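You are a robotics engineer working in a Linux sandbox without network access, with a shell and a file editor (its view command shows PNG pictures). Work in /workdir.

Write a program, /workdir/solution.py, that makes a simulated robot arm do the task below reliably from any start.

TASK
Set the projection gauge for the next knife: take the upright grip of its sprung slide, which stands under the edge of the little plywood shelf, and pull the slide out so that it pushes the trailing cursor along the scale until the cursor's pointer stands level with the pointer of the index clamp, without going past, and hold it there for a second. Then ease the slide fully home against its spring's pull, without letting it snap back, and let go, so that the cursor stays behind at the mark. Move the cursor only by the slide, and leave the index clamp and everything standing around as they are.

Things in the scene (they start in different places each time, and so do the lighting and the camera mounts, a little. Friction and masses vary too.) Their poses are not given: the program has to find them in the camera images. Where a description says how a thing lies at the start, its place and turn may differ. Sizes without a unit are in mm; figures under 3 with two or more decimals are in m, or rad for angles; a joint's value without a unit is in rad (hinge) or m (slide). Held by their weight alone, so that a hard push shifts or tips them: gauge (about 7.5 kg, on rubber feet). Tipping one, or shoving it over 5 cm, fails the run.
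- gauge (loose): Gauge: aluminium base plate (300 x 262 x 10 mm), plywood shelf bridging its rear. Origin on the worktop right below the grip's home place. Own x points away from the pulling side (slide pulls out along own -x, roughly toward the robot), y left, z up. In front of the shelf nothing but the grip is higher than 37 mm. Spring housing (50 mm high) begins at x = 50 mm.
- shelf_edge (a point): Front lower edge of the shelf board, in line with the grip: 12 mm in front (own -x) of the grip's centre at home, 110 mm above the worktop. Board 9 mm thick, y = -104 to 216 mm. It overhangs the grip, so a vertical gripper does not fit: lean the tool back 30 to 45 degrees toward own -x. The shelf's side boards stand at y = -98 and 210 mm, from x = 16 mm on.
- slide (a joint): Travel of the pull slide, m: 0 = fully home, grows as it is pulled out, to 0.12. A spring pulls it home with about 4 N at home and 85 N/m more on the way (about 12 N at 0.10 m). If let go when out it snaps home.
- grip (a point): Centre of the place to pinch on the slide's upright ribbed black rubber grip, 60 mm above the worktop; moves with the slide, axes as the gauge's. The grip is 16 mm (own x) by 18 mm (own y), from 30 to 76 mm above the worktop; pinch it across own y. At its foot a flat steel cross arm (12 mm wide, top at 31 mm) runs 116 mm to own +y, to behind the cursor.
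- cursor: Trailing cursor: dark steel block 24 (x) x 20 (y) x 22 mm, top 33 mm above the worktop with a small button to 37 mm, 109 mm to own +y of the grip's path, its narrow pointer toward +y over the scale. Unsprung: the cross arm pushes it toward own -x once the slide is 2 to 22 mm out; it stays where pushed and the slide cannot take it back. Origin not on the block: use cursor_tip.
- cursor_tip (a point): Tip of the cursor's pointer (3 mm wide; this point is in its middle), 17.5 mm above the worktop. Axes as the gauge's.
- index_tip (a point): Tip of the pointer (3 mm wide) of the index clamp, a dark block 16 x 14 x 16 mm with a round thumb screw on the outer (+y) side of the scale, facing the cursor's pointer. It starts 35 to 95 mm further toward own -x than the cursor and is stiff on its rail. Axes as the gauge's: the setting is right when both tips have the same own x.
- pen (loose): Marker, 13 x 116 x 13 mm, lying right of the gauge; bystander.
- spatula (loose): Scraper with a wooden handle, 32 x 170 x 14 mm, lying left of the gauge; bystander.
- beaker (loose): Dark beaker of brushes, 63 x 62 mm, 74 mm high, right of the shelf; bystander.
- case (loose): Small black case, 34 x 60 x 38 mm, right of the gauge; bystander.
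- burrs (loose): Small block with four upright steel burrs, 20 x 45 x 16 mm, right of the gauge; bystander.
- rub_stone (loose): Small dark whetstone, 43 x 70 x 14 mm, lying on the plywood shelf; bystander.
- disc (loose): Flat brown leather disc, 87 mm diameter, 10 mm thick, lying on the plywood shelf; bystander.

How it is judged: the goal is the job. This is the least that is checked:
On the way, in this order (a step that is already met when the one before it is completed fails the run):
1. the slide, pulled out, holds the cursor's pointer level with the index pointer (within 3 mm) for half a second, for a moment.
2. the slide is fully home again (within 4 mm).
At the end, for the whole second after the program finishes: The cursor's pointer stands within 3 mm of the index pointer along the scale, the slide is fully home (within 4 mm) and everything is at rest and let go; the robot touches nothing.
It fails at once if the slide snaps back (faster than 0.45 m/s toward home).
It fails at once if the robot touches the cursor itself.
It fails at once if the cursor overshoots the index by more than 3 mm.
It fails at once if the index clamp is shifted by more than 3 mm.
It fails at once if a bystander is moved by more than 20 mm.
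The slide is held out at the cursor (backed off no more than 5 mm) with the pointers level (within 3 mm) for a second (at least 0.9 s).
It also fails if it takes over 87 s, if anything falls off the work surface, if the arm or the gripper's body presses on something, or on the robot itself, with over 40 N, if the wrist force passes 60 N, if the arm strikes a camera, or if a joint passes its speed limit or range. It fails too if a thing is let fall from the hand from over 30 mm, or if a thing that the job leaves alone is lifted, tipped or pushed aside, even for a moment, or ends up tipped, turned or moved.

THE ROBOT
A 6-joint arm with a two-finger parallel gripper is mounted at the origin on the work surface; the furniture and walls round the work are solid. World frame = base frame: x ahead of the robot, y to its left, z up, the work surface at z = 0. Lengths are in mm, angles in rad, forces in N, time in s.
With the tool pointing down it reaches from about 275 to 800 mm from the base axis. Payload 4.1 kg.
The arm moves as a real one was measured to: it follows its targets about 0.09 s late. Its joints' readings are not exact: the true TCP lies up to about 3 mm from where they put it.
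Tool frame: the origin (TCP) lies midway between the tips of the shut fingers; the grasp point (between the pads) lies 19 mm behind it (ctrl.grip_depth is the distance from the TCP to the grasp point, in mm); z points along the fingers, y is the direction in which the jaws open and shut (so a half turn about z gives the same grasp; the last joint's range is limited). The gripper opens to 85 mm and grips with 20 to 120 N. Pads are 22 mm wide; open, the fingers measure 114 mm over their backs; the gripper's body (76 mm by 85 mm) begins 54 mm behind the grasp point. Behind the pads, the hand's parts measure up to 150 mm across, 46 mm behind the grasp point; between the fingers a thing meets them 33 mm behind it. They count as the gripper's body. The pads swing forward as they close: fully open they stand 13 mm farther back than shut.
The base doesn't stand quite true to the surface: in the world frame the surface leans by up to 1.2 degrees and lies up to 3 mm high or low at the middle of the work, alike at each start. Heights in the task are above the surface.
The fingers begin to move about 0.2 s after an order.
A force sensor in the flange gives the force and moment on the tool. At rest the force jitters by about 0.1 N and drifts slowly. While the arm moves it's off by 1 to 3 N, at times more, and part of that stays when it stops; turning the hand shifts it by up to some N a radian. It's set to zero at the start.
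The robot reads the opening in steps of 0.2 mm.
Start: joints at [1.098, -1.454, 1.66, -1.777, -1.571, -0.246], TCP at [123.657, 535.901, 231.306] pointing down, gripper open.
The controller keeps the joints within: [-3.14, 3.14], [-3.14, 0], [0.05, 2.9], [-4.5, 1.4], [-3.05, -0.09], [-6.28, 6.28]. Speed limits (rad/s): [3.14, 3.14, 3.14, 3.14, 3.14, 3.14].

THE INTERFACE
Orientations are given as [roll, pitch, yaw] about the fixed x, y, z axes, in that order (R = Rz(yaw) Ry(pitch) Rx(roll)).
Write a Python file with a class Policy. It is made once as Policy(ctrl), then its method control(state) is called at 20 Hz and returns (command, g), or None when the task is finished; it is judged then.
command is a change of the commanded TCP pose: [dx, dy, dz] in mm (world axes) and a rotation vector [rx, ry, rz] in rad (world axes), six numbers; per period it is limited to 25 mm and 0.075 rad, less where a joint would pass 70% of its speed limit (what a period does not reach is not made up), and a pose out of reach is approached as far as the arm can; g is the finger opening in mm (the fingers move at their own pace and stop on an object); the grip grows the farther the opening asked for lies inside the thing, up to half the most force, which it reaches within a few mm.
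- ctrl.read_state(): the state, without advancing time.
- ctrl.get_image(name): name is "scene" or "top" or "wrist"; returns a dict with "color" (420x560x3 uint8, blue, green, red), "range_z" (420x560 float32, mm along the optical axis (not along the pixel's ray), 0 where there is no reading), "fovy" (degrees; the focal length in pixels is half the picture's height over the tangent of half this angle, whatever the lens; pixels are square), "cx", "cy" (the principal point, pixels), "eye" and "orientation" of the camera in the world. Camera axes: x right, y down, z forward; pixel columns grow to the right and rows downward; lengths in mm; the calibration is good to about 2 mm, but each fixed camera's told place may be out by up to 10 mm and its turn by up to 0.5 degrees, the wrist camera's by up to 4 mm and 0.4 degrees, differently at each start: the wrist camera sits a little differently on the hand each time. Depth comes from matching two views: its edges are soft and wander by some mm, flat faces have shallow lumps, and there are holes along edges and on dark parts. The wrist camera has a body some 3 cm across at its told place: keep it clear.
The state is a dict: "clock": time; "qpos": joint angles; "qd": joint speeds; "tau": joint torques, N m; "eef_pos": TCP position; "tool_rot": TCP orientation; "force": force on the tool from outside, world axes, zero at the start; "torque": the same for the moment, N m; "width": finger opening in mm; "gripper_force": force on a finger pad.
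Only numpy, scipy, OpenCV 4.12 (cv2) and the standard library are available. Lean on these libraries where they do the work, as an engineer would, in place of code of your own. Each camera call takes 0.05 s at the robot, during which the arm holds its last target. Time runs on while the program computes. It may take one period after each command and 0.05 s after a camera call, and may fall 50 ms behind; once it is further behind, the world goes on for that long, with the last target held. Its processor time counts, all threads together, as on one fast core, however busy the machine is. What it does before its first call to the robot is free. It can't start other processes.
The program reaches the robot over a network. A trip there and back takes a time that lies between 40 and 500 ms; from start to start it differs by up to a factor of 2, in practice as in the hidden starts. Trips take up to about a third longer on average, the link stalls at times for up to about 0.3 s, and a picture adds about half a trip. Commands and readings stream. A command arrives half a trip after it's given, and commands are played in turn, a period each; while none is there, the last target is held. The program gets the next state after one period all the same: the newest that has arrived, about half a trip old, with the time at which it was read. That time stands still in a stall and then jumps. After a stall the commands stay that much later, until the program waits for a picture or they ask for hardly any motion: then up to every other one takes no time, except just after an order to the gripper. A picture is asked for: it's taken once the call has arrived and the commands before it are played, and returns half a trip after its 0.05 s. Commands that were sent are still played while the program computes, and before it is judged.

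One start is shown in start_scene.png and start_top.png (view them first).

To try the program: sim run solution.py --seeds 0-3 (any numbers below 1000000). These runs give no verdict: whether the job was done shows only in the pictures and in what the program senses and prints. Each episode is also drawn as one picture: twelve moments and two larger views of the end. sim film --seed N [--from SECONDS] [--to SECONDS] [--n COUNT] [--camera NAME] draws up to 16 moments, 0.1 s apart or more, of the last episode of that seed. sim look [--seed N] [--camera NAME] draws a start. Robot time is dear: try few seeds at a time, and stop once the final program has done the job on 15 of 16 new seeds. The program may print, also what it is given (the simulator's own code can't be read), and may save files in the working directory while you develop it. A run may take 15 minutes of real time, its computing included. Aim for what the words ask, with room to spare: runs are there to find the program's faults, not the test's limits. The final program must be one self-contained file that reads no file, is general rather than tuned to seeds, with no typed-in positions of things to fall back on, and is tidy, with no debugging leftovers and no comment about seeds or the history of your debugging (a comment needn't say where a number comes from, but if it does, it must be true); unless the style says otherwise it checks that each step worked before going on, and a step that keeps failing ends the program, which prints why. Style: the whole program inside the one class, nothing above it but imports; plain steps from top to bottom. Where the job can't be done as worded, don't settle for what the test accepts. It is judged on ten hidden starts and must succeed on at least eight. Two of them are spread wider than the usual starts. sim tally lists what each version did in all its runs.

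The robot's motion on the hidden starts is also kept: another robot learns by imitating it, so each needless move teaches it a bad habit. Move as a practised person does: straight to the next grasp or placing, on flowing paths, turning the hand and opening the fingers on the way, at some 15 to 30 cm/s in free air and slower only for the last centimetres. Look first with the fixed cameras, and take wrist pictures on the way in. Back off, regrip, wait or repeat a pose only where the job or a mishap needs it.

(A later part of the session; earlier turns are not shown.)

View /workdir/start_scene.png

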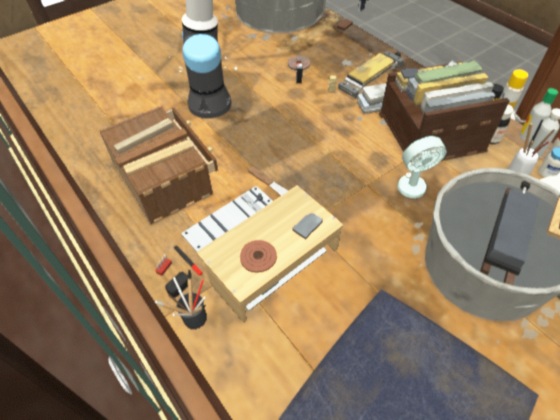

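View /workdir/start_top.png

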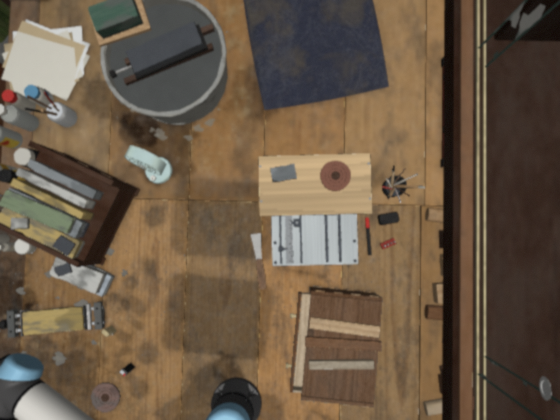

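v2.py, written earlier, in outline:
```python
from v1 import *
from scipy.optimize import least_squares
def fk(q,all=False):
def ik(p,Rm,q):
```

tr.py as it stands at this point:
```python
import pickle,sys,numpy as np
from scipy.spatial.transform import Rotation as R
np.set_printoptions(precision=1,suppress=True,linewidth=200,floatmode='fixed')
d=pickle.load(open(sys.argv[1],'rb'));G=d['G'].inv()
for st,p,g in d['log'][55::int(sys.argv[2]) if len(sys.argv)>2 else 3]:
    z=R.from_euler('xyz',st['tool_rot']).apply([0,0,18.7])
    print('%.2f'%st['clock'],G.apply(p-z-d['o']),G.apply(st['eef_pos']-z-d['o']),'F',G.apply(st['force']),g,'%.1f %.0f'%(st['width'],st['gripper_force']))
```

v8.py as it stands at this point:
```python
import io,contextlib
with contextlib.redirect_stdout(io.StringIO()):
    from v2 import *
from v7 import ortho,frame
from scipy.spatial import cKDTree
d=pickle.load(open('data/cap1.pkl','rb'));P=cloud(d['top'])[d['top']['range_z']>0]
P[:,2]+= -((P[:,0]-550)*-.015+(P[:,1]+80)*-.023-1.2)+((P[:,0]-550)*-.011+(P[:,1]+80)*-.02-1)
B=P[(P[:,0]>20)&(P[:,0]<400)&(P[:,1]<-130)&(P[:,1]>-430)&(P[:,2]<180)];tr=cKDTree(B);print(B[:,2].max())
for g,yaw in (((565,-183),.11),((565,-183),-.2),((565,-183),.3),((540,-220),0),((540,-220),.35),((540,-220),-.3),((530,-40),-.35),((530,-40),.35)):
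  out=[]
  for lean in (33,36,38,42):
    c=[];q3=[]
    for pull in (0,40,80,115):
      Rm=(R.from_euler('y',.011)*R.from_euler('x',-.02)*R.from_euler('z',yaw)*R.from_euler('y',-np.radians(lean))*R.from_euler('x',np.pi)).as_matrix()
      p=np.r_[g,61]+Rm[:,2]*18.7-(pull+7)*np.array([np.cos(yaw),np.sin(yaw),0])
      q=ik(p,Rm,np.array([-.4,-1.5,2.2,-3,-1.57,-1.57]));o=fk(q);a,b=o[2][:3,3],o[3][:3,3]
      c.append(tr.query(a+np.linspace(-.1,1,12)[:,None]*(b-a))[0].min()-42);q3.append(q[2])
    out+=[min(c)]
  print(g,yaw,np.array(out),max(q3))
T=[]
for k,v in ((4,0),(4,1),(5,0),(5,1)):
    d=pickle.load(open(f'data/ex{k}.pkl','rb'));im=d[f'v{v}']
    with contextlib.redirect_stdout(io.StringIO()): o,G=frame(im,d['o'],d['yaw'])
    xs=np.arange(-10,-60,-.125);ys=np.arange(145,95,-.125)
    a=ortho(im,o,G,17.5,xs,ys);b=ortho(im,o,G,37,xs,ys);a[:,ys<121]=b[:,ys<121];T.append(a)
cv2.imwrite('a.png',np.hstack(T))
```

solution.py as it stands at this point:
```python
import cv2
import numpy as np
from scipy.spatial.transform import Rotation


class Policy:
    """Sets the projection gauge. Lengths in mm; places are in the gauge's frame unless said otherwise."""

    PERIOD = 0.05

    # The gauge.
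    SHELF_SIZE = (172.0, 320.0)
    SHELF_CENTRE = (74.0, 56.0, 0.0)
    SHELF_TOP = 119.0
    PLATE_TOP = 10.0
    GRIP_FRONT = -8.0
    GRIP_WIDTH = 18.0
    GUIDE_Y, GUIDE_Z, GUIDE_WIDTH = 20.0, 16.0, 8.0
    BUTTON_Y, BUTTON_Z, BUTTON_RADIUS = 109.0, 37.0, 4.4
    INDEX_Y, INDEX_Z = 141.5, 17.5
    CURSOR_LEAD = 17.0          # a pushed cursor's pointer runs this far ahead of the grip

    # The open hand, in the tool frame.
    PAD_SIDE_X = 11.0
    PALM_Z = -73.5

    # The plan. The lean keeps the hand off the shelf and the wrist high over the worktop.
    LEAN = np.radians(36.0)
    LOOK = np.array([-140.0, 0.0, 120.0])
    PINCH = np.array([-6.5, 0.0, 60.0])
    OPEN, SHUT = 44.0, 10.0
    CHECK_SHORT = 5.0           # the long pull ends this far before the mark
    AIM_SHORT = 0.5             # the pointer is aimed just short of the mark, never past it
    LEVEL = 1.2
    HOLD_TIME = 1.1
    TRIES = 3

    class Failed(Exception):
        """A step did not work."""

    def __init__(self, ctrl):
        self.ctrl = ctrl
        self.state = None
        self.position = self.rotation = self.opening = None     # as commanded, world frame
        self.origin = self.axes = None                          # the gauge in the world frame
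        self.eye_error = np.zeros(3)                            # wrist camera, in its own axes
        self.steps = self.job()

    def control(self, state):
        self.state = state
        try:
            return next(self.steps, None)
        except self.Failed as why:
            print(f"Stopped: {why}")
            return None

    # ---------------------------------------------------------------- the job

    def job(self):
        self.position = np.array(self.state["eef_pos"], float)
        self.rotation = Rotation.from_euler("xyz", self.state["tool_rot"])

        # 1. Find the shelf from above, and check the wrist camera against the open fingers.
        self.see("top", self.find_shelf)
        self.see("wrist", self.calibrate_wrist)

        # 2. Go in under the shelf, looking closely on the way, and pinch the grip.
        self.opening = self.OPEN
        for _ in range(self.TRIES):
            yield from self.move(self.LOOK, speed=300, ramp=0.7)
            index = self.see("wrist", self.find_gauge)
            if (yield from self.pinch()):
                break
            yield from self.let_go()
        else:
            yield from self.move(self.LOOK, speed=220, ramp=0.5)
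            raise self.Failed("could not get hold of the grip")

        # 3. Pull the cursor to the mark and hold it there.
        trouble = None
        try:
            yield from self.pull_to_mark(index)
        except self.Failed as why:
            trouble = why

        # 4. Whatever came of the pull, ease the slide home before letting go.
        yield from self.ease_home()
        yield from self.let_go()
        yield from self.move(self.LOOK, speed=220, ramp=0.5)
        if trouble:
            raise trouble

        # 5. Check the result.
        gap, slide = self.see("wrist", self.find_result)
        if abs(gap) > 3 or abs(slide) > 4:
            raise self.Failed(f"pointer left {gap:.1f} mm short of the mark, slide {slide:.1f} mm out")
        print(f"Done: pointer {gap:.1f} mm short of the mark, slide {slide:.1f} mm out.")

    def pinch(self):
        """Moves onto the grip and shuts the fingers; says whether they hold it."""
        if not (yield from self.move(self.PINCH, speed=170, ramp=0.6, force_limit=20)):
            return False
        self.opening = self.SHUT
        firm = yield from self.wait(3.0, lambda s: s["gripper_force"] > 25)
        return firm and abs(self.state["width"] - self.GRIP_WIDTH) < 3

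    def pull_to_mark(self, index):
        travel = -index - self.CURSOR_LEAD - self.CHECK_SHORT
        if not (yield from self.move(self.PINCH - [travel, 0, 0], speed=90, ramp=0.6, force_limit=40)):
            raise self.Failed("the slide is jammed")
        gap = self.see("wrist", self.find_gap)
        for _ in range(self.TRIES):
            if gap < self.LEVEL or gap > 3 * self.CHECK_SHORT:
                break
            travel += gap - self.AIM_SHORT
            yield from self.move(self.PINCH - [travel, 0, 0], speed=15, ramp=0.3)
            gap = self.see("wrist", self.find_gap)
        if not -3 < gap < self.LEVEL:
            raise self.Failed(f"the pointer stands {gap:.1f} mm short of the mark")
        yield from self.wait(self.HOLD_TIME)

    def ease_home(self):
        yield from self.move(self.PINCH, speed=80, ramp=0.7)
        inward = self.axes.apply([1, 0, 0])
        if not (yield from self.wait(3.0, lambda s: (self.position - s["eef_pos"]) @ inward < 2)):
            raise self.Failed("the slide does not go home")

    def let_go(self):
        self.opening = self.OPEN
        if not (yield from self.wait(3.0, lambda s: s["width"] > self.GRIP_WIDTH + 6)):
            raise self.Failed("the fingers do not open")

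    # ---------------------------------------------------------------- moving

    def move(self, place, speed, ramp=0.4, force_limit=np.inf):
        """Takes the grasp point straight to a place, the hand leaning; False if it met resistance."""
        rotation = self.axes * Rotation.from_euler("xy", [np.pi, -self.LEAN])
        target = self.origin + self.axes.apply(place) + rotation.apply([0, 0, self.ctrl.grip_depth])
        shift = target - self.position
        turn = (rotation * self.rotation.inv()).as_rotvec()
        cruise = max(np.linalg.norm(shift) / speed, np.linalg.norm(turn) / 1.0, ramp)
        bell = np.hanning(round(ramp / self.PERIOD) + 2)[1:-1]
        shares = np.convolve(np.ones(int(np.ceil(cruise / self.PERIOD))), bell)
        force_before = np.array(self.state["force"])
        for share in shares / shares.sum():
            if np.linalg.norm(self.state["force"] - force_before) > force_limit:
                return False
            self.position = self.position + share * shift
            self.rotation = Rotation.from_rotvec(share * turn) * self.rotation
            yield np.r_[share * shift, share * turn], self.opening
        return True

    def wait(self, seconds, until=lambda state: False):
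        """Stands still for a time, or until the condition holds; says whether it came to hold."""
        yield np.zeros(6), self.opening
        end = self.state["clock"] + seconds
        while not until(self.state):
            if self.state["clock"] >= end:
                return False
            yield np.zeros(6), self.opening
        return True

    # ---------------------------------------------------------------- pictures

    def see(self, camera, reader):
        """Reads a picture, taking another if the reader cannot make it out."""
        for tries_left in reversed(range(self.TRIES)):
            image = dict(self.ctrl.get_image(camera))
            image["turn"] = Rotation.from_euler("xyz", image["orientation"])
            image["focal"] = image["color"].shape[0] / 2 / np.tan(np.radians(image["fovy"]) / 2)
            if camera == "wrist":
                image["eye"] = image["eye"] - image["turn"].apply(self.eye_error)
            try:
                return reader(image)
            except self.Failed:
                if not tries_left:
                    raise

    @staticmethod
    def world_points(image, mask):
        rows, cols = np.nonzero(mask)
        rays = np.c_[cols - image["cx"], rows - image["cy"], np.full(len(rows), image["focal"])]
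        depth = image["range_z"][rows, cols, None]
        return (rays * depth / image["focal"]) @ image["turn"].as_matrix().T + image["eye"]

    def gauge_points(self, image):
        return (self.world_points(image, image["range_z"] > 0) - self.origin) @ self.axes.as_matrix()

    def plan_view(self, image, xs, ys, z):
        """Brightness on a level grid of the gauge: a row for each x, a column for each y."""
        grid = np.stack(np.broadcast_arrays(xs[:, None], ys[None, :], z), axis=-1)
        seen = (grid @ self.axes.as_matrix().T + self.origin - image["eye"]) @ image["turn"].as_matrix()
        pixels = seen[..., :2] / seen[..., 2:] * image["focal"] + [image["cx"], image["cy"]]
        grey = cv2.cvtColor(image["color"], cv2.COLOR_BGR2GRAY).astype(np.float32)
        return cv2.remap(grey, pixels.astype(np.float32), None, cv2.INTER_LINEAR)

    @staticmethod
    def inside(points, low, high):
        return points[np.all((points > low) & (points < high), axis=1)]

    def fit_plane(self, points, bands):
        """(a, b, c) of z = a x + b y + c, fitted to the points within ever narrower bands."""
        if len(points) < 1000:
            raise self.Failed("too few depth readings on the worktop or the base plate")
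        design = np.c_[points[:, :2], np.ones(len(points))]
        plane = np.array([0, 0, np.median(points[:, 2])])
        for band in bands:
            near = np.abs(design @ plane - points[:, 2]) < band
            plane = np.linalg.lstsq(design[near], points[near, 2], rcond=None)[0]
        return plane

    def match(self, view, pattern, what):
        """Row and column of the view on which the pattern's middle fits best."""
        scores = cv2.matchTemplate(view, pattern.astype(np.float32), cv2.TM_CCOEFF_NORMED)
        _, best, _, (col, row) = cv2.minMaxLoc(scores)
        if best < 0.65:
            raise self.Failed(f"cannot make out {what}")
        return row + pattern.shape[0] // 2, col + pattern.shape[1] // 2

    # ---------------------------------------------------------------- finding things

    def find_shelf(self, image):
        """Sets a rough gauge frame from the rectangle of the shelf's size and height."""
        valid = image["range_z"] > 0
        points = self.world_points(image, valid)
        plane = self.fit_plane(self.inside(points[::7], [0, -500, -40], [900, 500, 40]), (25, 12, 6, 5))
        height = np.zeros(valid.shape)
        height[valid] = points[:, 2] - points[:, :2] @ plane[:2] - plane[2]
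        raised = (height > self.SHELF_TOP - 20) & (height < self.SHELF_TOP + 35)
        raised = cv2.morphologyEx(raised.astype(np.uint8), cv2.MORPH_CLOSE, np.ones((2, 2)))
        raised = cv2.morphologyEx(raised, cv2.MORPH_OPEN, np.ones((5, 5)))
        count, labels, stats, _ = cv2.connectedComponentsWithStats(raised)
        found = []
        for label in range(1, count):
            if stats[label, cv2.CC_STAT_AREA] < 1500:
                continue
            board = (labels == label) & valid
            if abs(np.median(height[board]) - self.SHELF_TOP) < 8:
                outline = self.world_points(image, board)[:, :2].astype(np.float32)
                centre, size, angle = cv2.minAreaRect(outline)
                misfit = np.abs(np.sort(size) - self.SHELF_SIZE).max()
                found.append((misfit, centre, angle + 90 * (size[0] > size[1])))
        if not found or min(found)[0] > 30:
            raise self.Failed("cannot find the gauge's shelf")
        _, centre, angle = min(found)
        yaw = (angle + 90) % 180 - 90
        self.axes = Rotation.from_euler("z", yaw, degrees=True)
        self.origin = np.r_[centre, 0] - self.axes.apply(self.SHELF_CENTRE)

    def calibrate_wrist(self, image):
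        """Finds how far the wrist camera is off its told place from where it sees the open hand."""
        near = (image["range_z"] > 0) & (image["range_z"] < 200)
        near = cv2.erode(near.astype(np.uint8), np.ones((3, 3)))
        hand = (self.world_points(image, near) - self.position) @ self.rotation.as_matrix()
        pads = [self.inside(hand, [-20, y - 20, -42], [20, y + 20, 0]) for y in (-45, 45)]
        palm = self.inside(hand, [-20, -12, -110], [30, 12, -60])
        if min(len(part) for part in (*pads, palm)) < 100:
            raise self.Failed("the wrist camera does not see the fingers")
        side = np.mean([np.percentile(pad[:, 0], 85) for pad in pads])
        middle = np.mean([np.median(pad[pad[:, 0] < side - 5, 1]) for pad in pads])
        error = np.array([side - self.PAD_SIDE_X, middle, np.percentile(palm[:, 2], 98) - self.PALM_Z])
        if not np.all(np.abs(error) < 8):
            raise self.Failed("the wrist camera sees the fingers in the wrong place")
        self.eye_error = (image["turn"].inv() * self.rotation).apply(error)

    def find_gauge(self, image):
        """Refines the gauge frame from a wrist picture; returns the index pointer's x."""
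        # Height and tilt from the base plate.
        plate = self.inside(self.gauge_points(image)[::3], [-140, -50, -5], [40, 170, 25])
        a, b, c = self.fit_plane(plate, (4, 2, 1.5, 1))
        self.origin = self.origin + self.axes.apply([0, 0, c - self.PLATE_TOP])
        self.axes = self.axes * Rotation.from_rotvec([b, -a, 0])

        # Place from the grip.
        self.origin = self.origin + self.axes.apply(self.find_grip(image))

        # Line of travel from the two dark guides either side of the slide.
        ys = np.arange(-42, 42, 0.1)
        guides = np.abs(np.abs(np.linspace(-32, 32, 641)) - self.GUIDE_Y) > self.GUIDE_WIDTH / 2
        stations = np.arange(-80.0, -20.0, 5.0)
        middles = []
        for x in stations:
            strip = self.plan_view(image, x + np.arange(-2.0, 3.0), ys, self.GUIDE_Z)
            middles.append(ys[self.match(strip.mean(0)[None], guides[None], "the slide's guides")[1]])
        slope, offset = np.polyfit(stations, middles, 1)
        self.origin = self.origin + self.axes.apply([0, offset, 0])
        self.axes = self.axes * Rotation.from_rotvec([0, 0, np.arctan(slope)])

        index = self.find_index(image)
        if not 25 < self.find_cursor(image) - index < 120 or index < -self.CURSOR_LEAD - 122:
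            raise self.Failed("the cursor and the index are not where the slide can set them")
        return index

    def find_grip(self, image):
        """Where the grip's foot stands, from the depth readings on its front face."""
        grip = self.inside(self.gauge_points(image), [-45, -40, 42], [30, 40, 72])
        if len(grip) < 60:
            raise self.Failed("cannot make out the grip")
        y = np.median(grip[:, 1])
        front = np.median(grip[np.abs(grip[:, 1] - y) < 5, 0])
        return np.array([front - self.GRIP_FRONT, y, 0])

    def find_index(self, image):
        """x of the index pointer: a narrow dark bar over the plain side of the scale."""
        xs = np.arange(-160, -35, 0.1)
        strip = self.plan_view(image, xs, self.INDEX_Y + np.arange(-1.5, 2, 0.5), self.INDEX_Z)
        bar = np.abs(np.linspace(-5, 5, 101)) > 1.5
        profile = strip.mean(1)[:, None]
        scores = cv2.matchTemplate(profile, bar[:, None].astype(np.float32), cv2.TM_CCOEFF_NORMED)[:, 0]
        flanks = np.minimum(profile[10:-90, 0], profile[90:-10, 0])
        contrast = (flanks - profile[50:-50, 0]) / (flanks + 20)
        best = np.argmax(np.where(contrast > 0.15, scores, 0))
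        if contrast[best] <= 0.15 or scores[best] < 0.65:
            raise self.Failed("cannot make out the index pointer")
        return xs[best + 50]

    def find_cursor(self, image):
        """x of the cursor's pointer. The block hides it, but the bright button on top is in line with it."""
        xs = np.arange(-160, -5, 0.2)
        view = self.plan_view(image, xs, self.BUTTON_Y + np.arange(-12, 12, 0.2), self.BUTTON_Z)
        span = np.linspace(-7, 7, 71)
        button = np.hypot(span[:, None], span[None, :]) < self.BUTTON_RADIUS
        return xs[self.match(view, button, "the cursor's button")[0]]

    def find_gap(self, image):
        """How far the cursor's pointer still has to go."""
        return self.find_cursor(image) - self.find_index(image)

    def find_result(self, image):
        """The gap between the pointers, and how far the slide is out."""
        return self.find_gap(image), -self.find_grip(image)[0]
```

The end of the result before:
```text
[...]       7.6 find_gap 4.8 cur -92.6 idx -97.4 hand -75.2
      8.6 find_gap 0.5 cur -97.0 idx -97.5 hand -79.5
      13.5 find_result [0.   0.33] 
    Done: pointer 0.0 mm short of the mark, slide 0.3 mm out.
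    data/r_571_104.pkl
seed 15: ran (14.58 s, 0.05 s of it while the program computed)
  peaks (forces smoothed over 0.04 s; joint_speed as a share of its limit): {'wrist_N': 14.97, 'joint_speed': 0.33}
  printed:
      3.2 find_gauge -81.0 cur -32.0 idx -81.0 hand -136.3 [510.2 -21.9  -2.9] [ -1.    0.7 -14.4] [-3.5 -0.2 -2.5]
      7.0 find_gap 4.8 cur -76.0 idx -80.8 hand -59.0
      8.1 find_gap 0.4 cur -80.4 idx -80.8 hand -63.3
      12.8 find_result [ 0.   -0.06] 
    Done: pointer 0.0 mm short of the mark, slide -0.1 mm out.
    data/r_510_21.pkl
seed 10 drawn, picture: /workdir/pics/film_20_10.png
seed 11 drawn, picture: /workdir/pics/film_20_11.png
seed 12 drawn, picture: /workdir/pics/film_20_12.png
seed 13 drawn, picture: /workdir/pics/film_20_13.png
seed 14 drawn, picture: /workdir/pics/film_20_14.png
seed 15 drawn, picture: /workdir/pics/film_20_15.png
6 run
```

```bash
cd /workdir; sed -i 's/AIM_SHORT = 0.5 /AIM_SHORT = 0.9 /; s/LEVEL = 1.2/LEVEL = 1.6/' solution.py
cat > marg.py <<'E'
import io,contextlib,glob,sys
with contextlib.redirect_stdout(io.StringIO()):
    from v2 import *
from scipy.spatial import cKDTree
import solution
d=pickle.load(open('data/cap1.pkl','rb'));P=cloud(d['top'])[d['top']['range_z']>0]
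P[:,2]+= -((P[:,0]-550)*-.015+(P[:,1]+80)*-.023-1.2)+((P[:,0]-550)*-.011+(P[:,1]+80)*-.02-1)
tr=cKDTree(P[(P[:,0]>20)&(P[:,0]<400)&(P[:,1]<-130)&(P[:,1]>-430)&(P[:,2]<180)])
sc=[];mt=cv2.matchTemplate
def spy(*a):
    r=mt(*a);sc.append((a[1].shape,r.max()));return r
cv2.matchTemplate=spy
for f in sorted(glob.glob('data/r_*')):
    d=pickle.load(open(f,'rb'));Q=np.array([l[0]['qpos'] for l in d['log']]);c=[];b_=[]
    for q in Q[40::4]:
        o=fk(q);a,b=o[2][:3,3],o[3][:3,3];c.append(tr.query(a+np.linspace(-.1,1,12)[:,None]*(b-a))[0].min()-42);b_.append(np.hypot(*a[:2]))
    p=solution.Policy(None);p.origin,p.axes=d['o'],d['G'];sc.clear();ng=[]
    for n,im in d['ims'][2:]:
        try: getattr(p,n)(im)
        except p.Failed: pass
        if n=='find_gauge': ng=len(p.inside(p.gauge_points(im),[-45,-40,42],[30,40,72]))
    m={k:round(float(min(v for s,v in sc if s==k)),2) for k,_ in sc}
    F=np.array([l[0]['force'] for l in d['log']]);g=[l[0]['gripper_force']>50 for l in d['log']];i=g.index(True)
    print(f,'q3 %.2f box %.0f r %.0f'%(Q[:,2].max(),min(c),min(b_)),list(m.values()),ng,d['G'].inv().apply(F[i+1]-F[i-6]))
E
python3 marg.py
cat solution.py wrap.txt - > dev2.py <<'E'
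    def job(s):
        yield from super().job()
        i=s.see('wrist',s.find_index)
        yield from s.move(np.array([i-25,125,90]),speed=200)
        yield from s.wait(.3)
        def sv(im):
            v=s.plan_view(im,np.arange(i+20,i-20,-.1),np.arange(160,110,-.1),17.5);v=cv2.normalize(v,None,0,255,cv2.NORM_MINMAX)
            cv2.imwrite('chk_%d.png'%s.origin[0],v)
        s.see('wrist',sv)
E
sim run dev2.py --seeds 16-17; python3 -c "
import cv2,glob,numpy as np
cv2.imwrite('a.png',np.hstack([cv2.imread(f) for f in glob.glob('chk_*')]))"
```

View /workdir/a.png

View /workdir/pics/film_20_15.png

```text
data/r_510_21.pkl q3 2.77 box 85 r 104 [0.96, 0.9, 0.93] 623 [-7.58 -6.68  5.96]
data/r_545_21.pkl q3 2.72 box 83 r 126 [0.96, 0.91, 0.91] 529 [-4.26  1.71  4.24]
data/r_571_104.pkl q3 2.63 box 25 r 101 [0.95, 0.91, 0.93] 621 [-4.08 -2.97  2.74]
data/r_599_47.pkl q3 2.60 box 39 r 134 [0.94, 0.91, 0.46] 641 [-3.48 -4.55  2.4 ]
data/r_603_66.pkl q3 2.60 box 59 r 158 [0.96, 0.91, 0.93] 511 [-6.48 -6.42  5.21]
data/r_607_87.pkl q3 2.58 box 45 r 158 [0.95, 0.92, 0.93] 612 [-4.49 -0.75  3.54]
data/r_609_155.pkl q3 2.59 box 23 r 143 [0.96, 0.92, 0.45] 602 [-7.17 -8.    4.65]
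data/r_635_208.pkl q3 2.57 box 14 r 135 [0.96, 0.92, 0.93] 591 [-4.92 -5.47  2.9 ]
seed 16: ran (16.49 s)
  peaks (forces smoothed over 0.04 s; joint_speed as a share of its limit): {'wrist_N': 12.2, 'joint_speed': 0.31}
  printed:
    [ WARN:0@22.801] global loadsave.cpp:1063 imwrite_ Unsupported depth image for selected encoder is fallbacked to CV_8U.
      3.6 find_gauge -75.6 cur -32.8 idx -75.6 hand -139.8 [608.7 -67.4  -2.2] [-1.2  0.6 -5.8] [-0.7  2.1 -2.2]
      7.1 find_gap 5.2 cur -69.8 idx -75.0 hand -53.6
      7.9 find_gap 0.9 cur -74.2 idx -75.1 hand -57.9
      12.7 find_result [ 0.5  -0.43] 
    Done: pointer 0.5 mm short of the mark, slide -0.4 mm out.
      12.7 find_index -75.5 
    data/r_608_67.pkl
seed 17: ran (16.98 s)
  peaks (forces smoothed over 0.04 s; joint_speed as a share of its limit): {'wrist_N': 13.08, 'joint_speed': 0.33}
  printed:
    [ WARN:0@23.664] global loadsave.cpp:1063 imwrite_ Unsupported depth image for selected encoder is fallbacked to CV_8U.
      3.7 find_gauge -90.9 cur -25.0 idx -90.9 hand -144.5 [ 620.9 -138.    -2.2] [-1.1  0.5 -5.3] [-0.7 -1.6 -3.3]
      7.5 find_gap 4.5 cur -86.6 idx -91.1 hand -68.9
      8.4 find_gap 0.7 cur -90.4 idx -91.1 hand -72.5
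      13.2 find_result [0.7 0.5] 
    Done: pointer 0.7 mm short of the mark, slide 0.5 mm out.
      13.2 find_index -90.8 
    data/r_620_137.pkl
seed 16 drawn, picture: /workdir/pics/film_22_16.png
seed 17 drawn, picture: /workdir/pics/film_22_17.png
2 run
```

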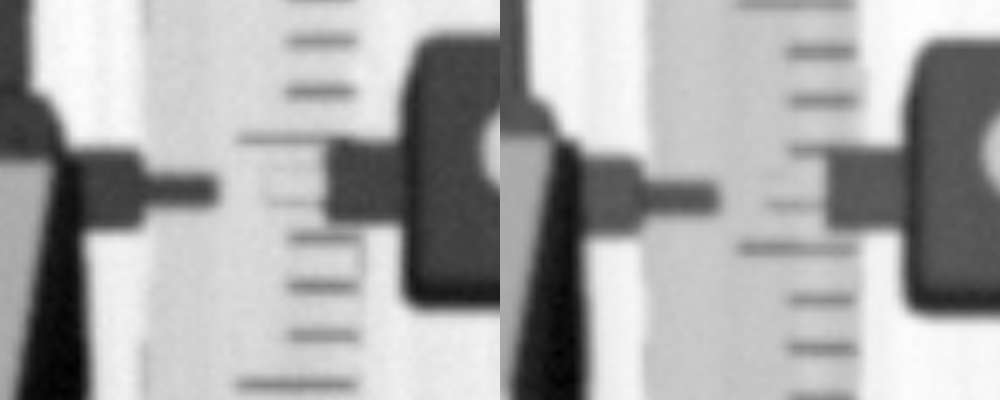

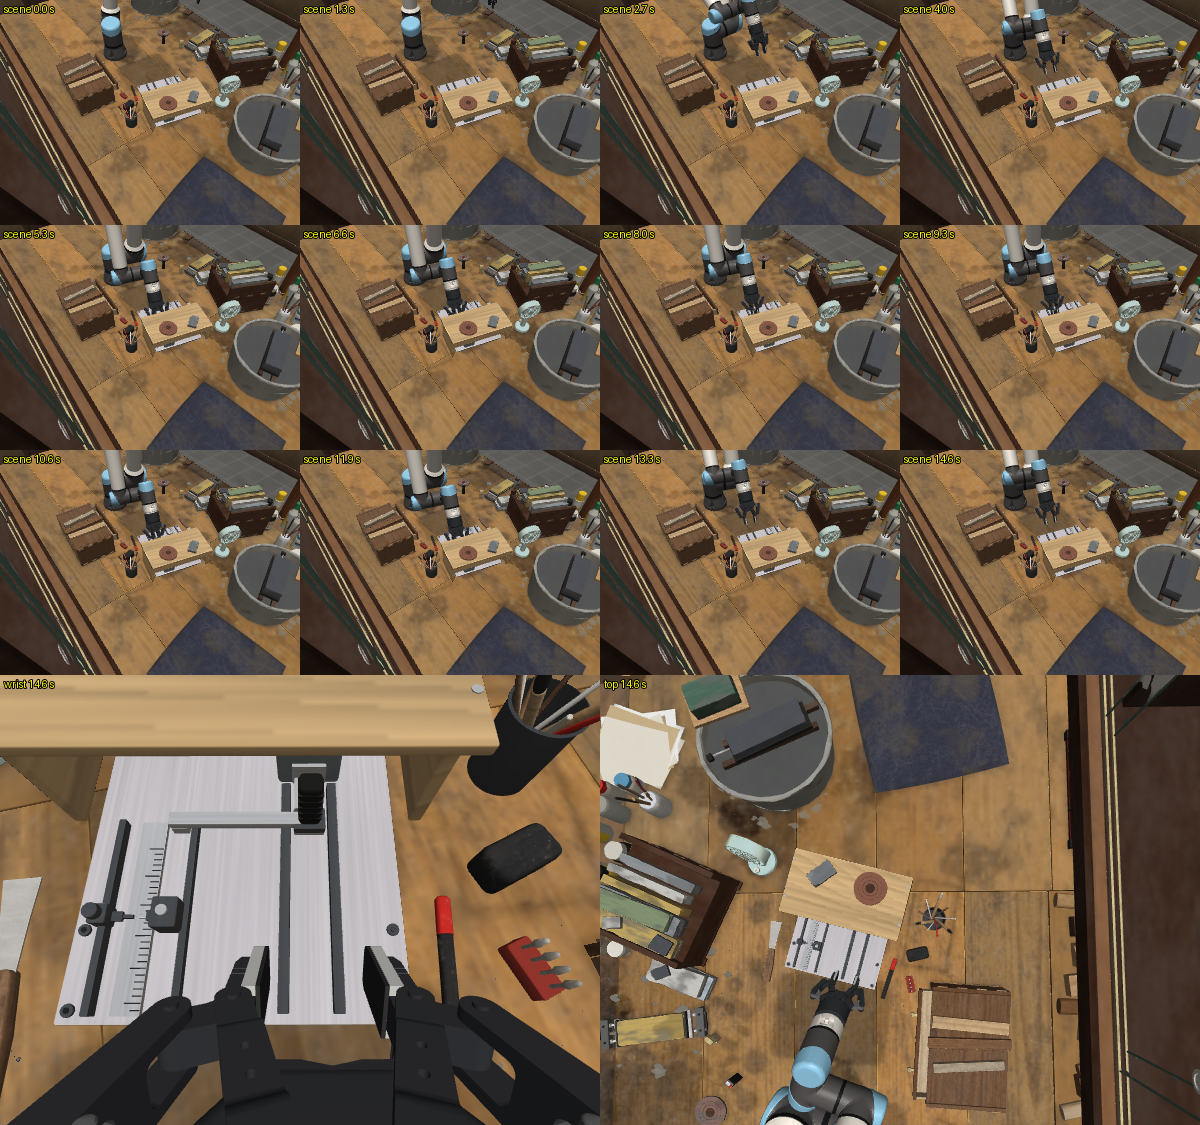

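```bash
cd /workdir; cat > selfc.py <<'E'
import io,contextlib
with contextlib.redirect_stdout(io.StringIO()):
    from v2 import *
import solution
from scipy.spatial.distance import cdist
class C: grip_depth=18.7
def seg(a,b): return a+np.linspace(0,1,25)[:,None]*(b-a)
def clr(q):
    o=fk(q);p=[T[:3,3] for T in o];n=o[0][:3,2]
    up=np.r_[seg(p[0]+138*n,p[1]+138*n),seg(p[0],p[0]+150*n),seg(p[0]*0,p[0])]
    w=np.r_[seg(p[2],p[3]),seg(p[3]-.5*(p[4]-p[3]),p[4]),seg(p[4]-.5*(p[5]-p[4]),p[5])]
    return cdist(up,w).min()-58-42
for g,yaw in (((510,-22),-14),((571,-104),9),((500,-20),15),((500,-100),18),((500,-100),0),((500,-200),15),((490,-60),-18),((520,0),20),((680,0),20)):
    p=solution.Policy(C());p.state=dict(force=np.zeros(3));p.position=st['eef_pos'];p.rotation=R.from_euler('xyz',st['tool_rot']);p.origin=np.r_[g,-2];p.axes=R.from_euler('z',yaw,degrees=True)
    q=st['qpos'];out=[]
    for pl in(p.LOOK,p.PINCH,p.PINCH-[115,0,0]):
        c=[];qs=[]
        for k,_ in enumerate(p.move(pl,300,.7)):
            if k%2==0: q=ik(p.position,p.rotation.as_matrix(),q);c.append(clr(q));qs.append(q)
        qs=np.array(qs);out+=[min(c),np.argmin(c)/len(c),qs[:,2].max()]
        if pl is p.LOOK: v=abs(np.diff(qs,axis=0)).max()*10
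    print(g,yaw,np.array(out),round(v,2))
E
python3 selfc.py
```

```text
(510, -22) -14 [ -8.02   0.96   2.78  -7.99   0.     2.78 -10.66   0.93   2.81] 1.04
(571, -104) 9 [44.57  0.72  2.63 66.86  0.    2.56 62.85  0.93  2.59] 1.27
(500, -20) 15 [ 12.51   0.9    2.72  11.66   0.21   2.72 -18.22   0.93   2.8 ] 1.57
(500, -100) 18 [48.01  0.77  2.64 56.67  0.21  2.59 31.16  0.93  2.66] 1.72
(500, -100) 0 [ -1.17   0.9    2.76  -0.96   0.     2.75 -23.24   0.93   2.82] 1.61
(500, -200) 15 [67.05  0.74  2.6  99.39  0.21  2.45 80.83  0.93  2.51] 1.88
(490, -60) -18 [-23.23   0.96   2.82 -23.2    0.     2.82 -31.09   0.93   2.86] 1.17
(520, 0) 20 [27.04  0.83  2.68 29.09  0.    2.67  7.28  0.93  2.73] 1.41
(680, 0) 20 [104.7    0.66   2.44 146.55   0.     2.31 152.44   0.93   2.31] 0.89
```

```bash
cd /workdir; sed -i 's/p\[3\]-.5\*/p[3]-.2*/; s/p\[4\]-.5\*/p[4]-.2*/; s/-58-42/-60-40/' selfc.py; python3 selfc.py; python3 tr.py data/r_510_21.pkl 6 | cut -c1-90;  sim film --seed 15 --from 3 --to 9 --n 4 --camera top; sim tally
```

```text
(510, -22) -14 [20.41  0.96  2.78 20.44  0.    2.78 12.06  0.93  2.81] 1.04
(571, -104) 9 [73.57  0.72  2.63 96.29  0.    2.56 89.3   0.93  2.59] 1.27
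(500, -20) 15 [40.49  0.86  2.72 40.54  0.14  2.72 11.33  0.93  2.8 ] 1.57
(500, -100) 18 [72.57  0.77  2.64 86.02  0.21  2.59 61.06  0.93  2.66] 1.72
(500, -100) 0 [27.85  0.87  2.76 28.57  0.    2.75  5.41  0.93  2.82] 1.61
(500, -200) 15 [ 89.41   0.71   2.6  129.17   0.14   2.45 110.5    0.93   2.51] 1.88
(490, -60) -18 [ 5.91  0.96  2.82  5.93  0.    2.82 -7.57  0.93  2.86] 1.17
(520, 0) 20 [55.67  0.79  2.68 58.66  0.    2.67 36.73  0.93  2.73] 1.41
(680, 0) 20 [134.37   0.66   2.44 172.01   0.     2.31 174.14   0.93   2.31] 0.89
3.77 [-141.5    0.3  120.5] [-142.8    0.3  121.1] F [ 0.1 -1.8  1.9] 44.0 44.0 0
4.06 [-115.9    0.2  109.0] [-142.0    0.3  120.8] F [-0.4 -2.0  1.7] 44.0 44.0 0
4.38 [-70.9   0.1  88.8] [-119.4    0.2  111.0] F [ 0.4 -2.1  1.9] 44.0 44.0 0
4.67 [-26.7  -0.0  69.0] [-75.7   0.1  91.1] F [ 2.2 -2.7  0.8] 44.0 44.0 0
4.97 [-6.9 -0.0 60.1] [-34.1   0.0  72.4] F [ 0.2 -2.1  1.3] 44.0 44.0 0
5.27 [-6.5 -0.0 60.0] [-8.5 -0.0 60.7] F [ 1.3 -2.1  1.0] 10.0 44.0 0
5.58 [-6.5 -0.0 60.0] [-6.5  0.0 60.0] F [ 0.2 -1.9  1.4] 10.0 41.7 0
5.87 [-7.2  0.0 60.0] [-6.5 -0.6 60.2] F [-6.9 -9.0  7.1] 10.0 16.7 58
6.17 [-21.5   0.0  60.0] [-6.7 -0.6 60.2] F [ 0.1 -8.4  3.3] 10.0 16.7 58
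6.47 [-46.5   0.0  60.0] [-17.4  -0.6  60.1] F [ 7.9 -7.1 -1.8] 10.0 16.7 59
6.57 [-63.9   0.0  60.0] [-24.3  -0.6  60.1] F [ 9.5 -6.4 -3.8] 10.0 16.7 59
7.62 [-65.7   0.0  60.0] [-65.3  -0.4  60.0] F [11.6 -5.6 -7.0] 10.0 16.7 59
7.91 [-69.2   0.0  60.0] [-65.4  -0.4  59.9] F [11.7 -5.5 -6.9] 10.0 16.7 59
8.54 [-69.8   0.0  60.0] [-69.6  -0.4  59.9] F [12.2 -5.7 -7.2] 10.0 16.7 59
8.88 [-69.8   0.0  60.0] [-69.6  -0.4  59.9] F [12.2 -5.4 -6.7] 10.0 16.7 59
9.18 [-69.8   0.0  60.0] [-69.6  -0.4  59.9] F [12.2 -5.1 -7.0] 10.0 16.7 59
9.48 [-69.8   0.0  60.0] [-69.6  -0.4  59.9] F [12.2 -5.5 -7.0] 10.0 16.7 59
9.73 [-68.8   0.0  60.0] [-69.6  -0.4  59.9] F [12.1 -5.1 -7.1] 10.0 16.7 59
10.08 [-55.5   0.0  60.0] [-68.7  -0.4  59.9] F [ 9.2 -5.2 -4.7] 10.0 16.7 59
10.38 [-32.2   0.0  60.0] [-57.8  -0.4  59.9] F [ 6.7 -5.9 -4.7] 10.0 16.7 59
10.66 [-11.9   0.0  60.0] [-37.0  -0.5  60.0] F [ 5.3 -6.5 -2.6] 10.0 16.7 60
10.94 [-6.5  0.0 60.0] [-16.1  -0.6  60.1] F [ 4.0 -7.7 -0.0] 10.0 16.7 60
11.28 [-6.5  0.0 60.0] [-6.9 -0.6 60.2] F [ 3.9 -8.3  1.7] 44.0 16.7 60
11.58 [-6.5  0.0 60.0] [-6.5 -0.6 60.2] F [-6.6 -9.6  7.8] 44.0 16.7 62
11.87 [-16.8  -0.0  64.6] [-6.5  0.0 60.0] F [ 1.0 -2.9  1.9] 44.0 44.0 0
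12.17 [-68.5   0.0  87.9] [-11.2  -0.1  62.1] F [ 1.8 -3.0  0.9] 44.0 44.0 0
12.47 [-123.3   -0.0  112.5] [-55.1  -0.0  81.9] F [ 1.4 -2.6  1.6] 44.0 44.0 0
12.78 [-140.0   -0.0  120.0] [-114.4   -0.0  108.7] F [ 0.9 -1.4  1.4] 44.0 44.0 0
picture: /workdir/pics/part_0_15.png
version 1, cap.py: 6 runs, on seeds 0-5; peak wrist force 0 N, highest fall 0 mm, largest shift of a thing to be left alone 0 mm
version 2, ex.py: 4 runs, on seeds 2-3,6-7; peak wrist force 2 N, highest fall 0 mm, largest shift of a thing to be left alone 0 mm
version 3, ex2.py: 2 runs, on seeds 8-9; peak wrist force 4 N, highest fall 0 mm, largest shift of a thing to be left alone 0 mm
version 4, dev.py: 2 runs, on seeds 0-1; peak wrist force 16 N, highest fall 0 mm, largest shift of a thing to be left alone 0 mm
version 5, dev.py: 6 runs, on seeds 10-15; peak wrist force 17 N, highest fall 0 mm, largest shift of a thing to be left alone 0 mm
version 6, dev2.py: 2 runs, on seeds 16-17; peak wrist force 13 N, highest fall 0 mm, largest shift of a thing to be left alone 0 mm
The program as it stands hasn't run.
```

```bash
cd /workdir; sim run solution.py --seeds 100-107 | grep -v 'printed:' | sed 's/(forces.*limit)//'
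```

```text
seed 100: ran (15.53 s)
  peaks : {'wrist_N': 14.92, 'joint_speed': 0.29}
    Done: pointer 0.5 mm short of the mark, slide -0.0 mm out.
seed 101: ran (16.55 s)
  peaks : {'wrist_N': 15.57, 'joint_speed': 0.37}
    Done: pointer 0.6 mm short of the mark, slide 0.0 mm out.
seed 102: ran (15.43 s)
  peaks : {'wrist_N': 13.82, 'joint_speed': 0.34}
    Done: pointer 0.4 mm short of the mark, slide 0.5 mm out.
seed 103: ran (16.06 s)
  peaks : {'wrist_N': 12.64, 'joint_speed': 0.41}
    Done: pointer 0.6 mm short of the mark, slide 0.1 mm out.
seed 104: ran (16.39 s)
  peaks : {'wrist_N': 14.17, 'joint_speed': 0.34}
    Done: pointer 0.5 mm short of the mark, slide 0.0 mm out.
seed 105: ran (15.47 s)
  peaks : {'wrist_N': 12.87, 'joint_speed': 0.37}
    Done: pointer 0.6 mm short of the mark, slide 0.1 mm out.
seed 106: ran (15.97 s)
  peaks : {'wrist_N': 12.77, 'joint_speed': 0.37}
    Done: pointer 0.3 mm short of the mark, slide 0.3 mm out.
seed 107: ran (14.67 s)
  peaks : {'wrist_N': 12.32, 'joint_speed': 0.45}
    Done: pointer 0.4 mm short of the mark, slide -0.2 mm out.
seed 100 drawn, picture: /workdir/pics/film_30_100.png
seed 101 drawn, picture: /workdir/pics/film_30_101.png
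seed 102 drawn, picture: /workdir/pics/film_30_102.png
seed 103 drawn, picture: /workdir/pics/film_30_103.png
seed 104 drawn, picture: /workdir/pics/film_30_104.png
seed 105 drawn, picture: /workdir/pics/film_30_105.png
seed 106 drawn, picture: /workdir/pics/film_30_106.png
seed 107 drawn, picture: /workdir/pics/film_30_107.png
8 run
```

```bash
cd /workdir; sim run solution.py --seeds 108-115 | grep -v 'printed:\|drawn' | sed 's/(forces.*limit)//'; sim tally | tail -2; python3 -c "
import cv2,glob,numpy as np
I=[cv2.resize(cv2.imread(glob.glob(f'pics/film_*_{s}.png')[0])[675:,:600],(440,330),interpolation=cv2.INTER_AREA) for s in range(100,116)]
cv2.imwrite('a.png',np.vstack([np.hstack(I[i:i+4]) for i in range(0,16,4)]))"
```

View /workdir/a.png

```text
seed 108: ran (14.62 s)
  peaks : {'wrist_N': 11.88, 'joint_speed': 0.31}
    Done: pointer 0.6 mm short of the mark, slide -0.0 mm out.
seed 109: ran (14.92 s)
  peaks : {'wrist_N': 12.26, 'joint_speed': 0.34}
    Done: pointer 0.5 mm short of the mark, slide 0.1 mm out.
seed 110: ran (15.77 s)
  peaks : {'wrist_N': 14.25, 'joint_speed': 0.37}
    Done: pointer 0.8 mm short of the mark, slide 0.0 mm out.
seed 111: ran (15.12 s)
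  peaks : {'wrist_N': 11.84, 'joint_speed': 0.4}
    Done: pointer 0.3 mm short of the mark, slide -0.3 mm out.
seed 112: ran (14.11 s)
  peaks : {'wrist_N': 14.47, 'joint_speed': 0.35}
    Done: pointer 0.4 mm short of the mark, slide 0.0 mm out.
seed 113: ran (15.44 s)
  peaks : {'wrist_N': 15.06, 'joint_speed': 0.39}
    Done: pointer 0.7 mm short of the mark, slide -0.2 mm out.
seed 114: ran (16.74 s)
  peaks : {'wrist_N': 13.36, 'joint_speed': 0.46}
    Done: pointer 0.7 mm short of the mark, slide -0.1 mm out.
seed 115: ran (15.74 s)
  peaks : {'wrist_N': 11.7, 'joint_speed': 0.44}
    Done: pointer 0.6 mm short of the mark, slide -0.2 mm out.
8 run
version 6, dev2.py: 2 runs, on seeds 16-17; peak wrist force 13 N, highest fall 0 mm, largest shift of a thing to be left alone 0 mm
version 7, solution.py as it stands: 16 runs, on seeds 100-115; peak wrist force 16 N, highest fall 0 mm, largest shift of a thing to be left alone 0 mm
```

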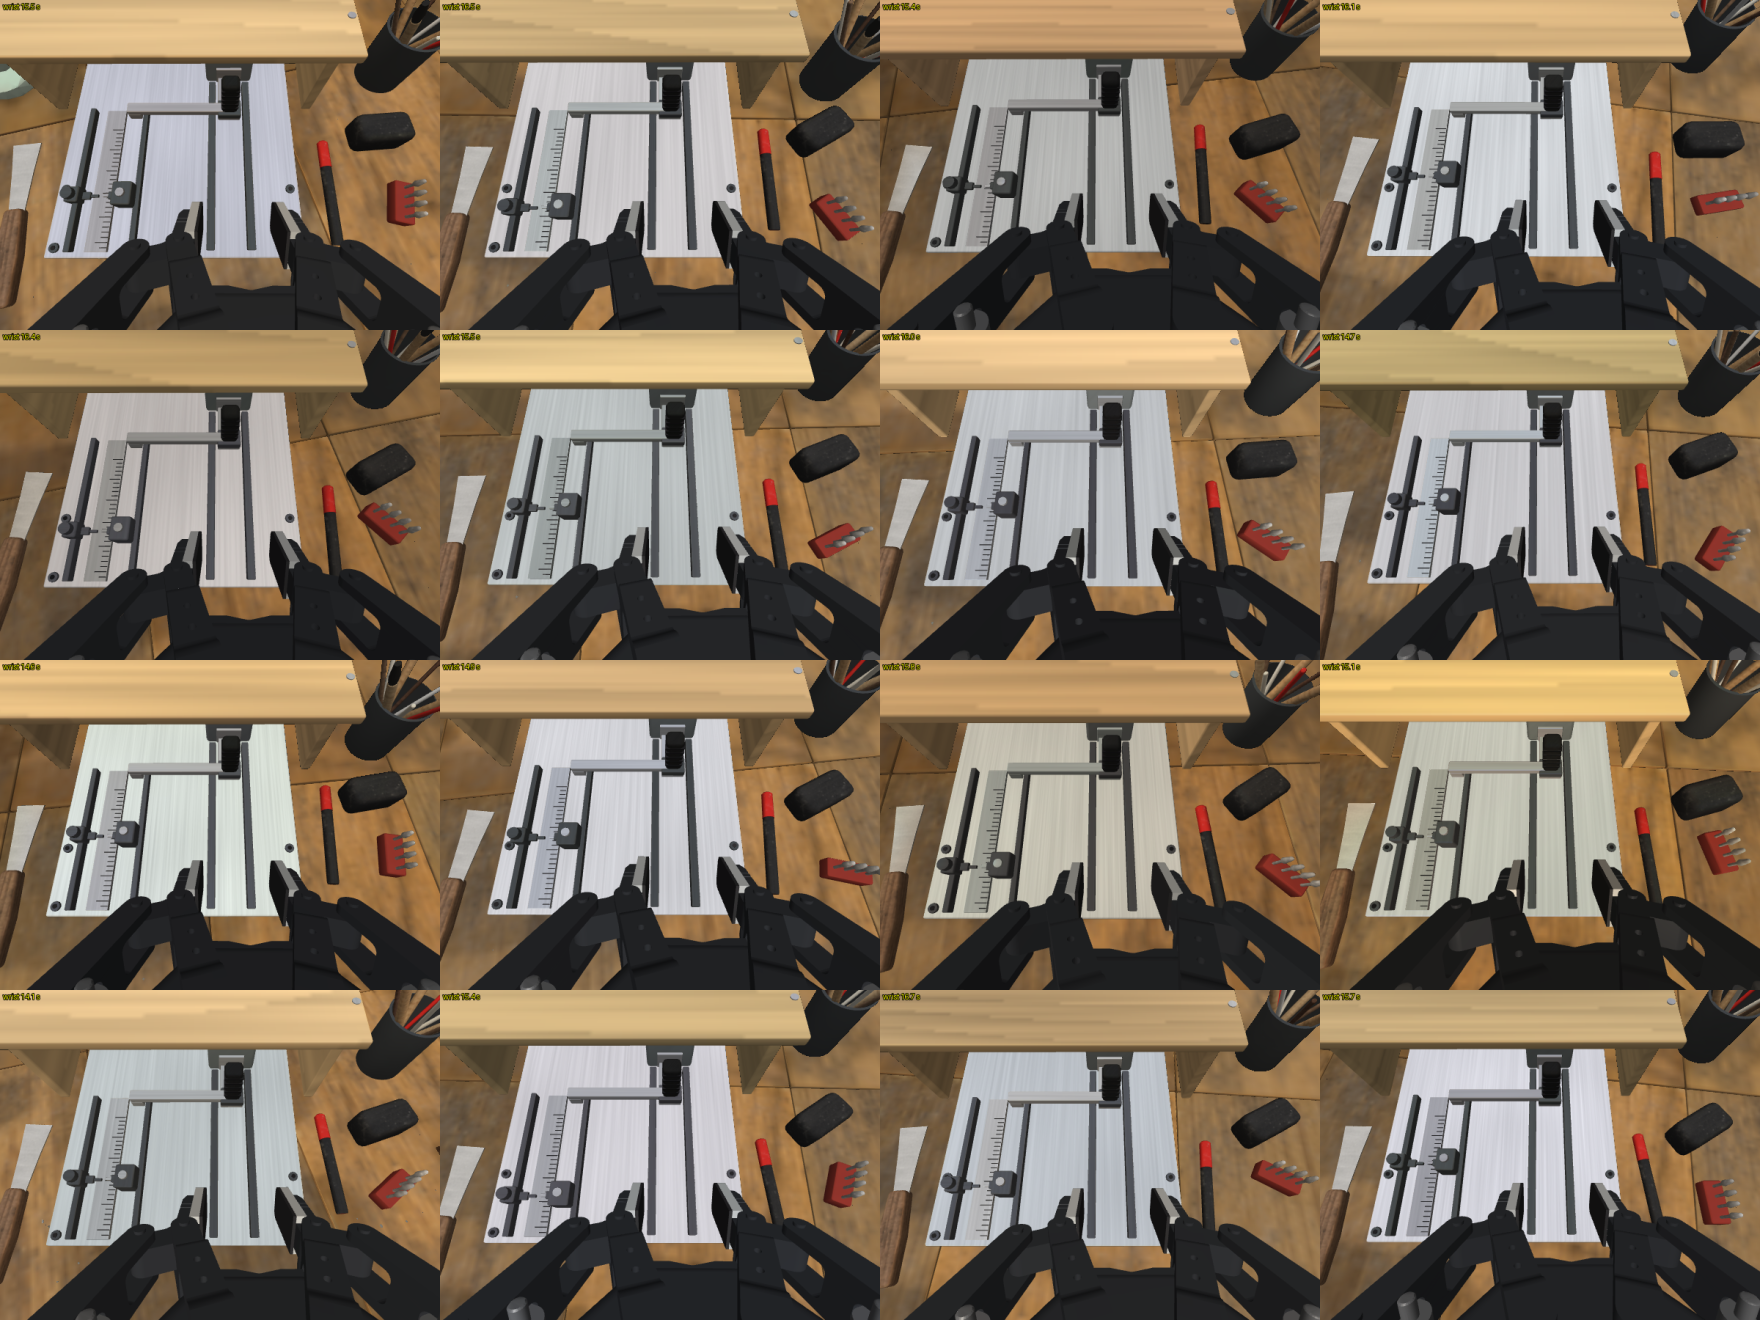

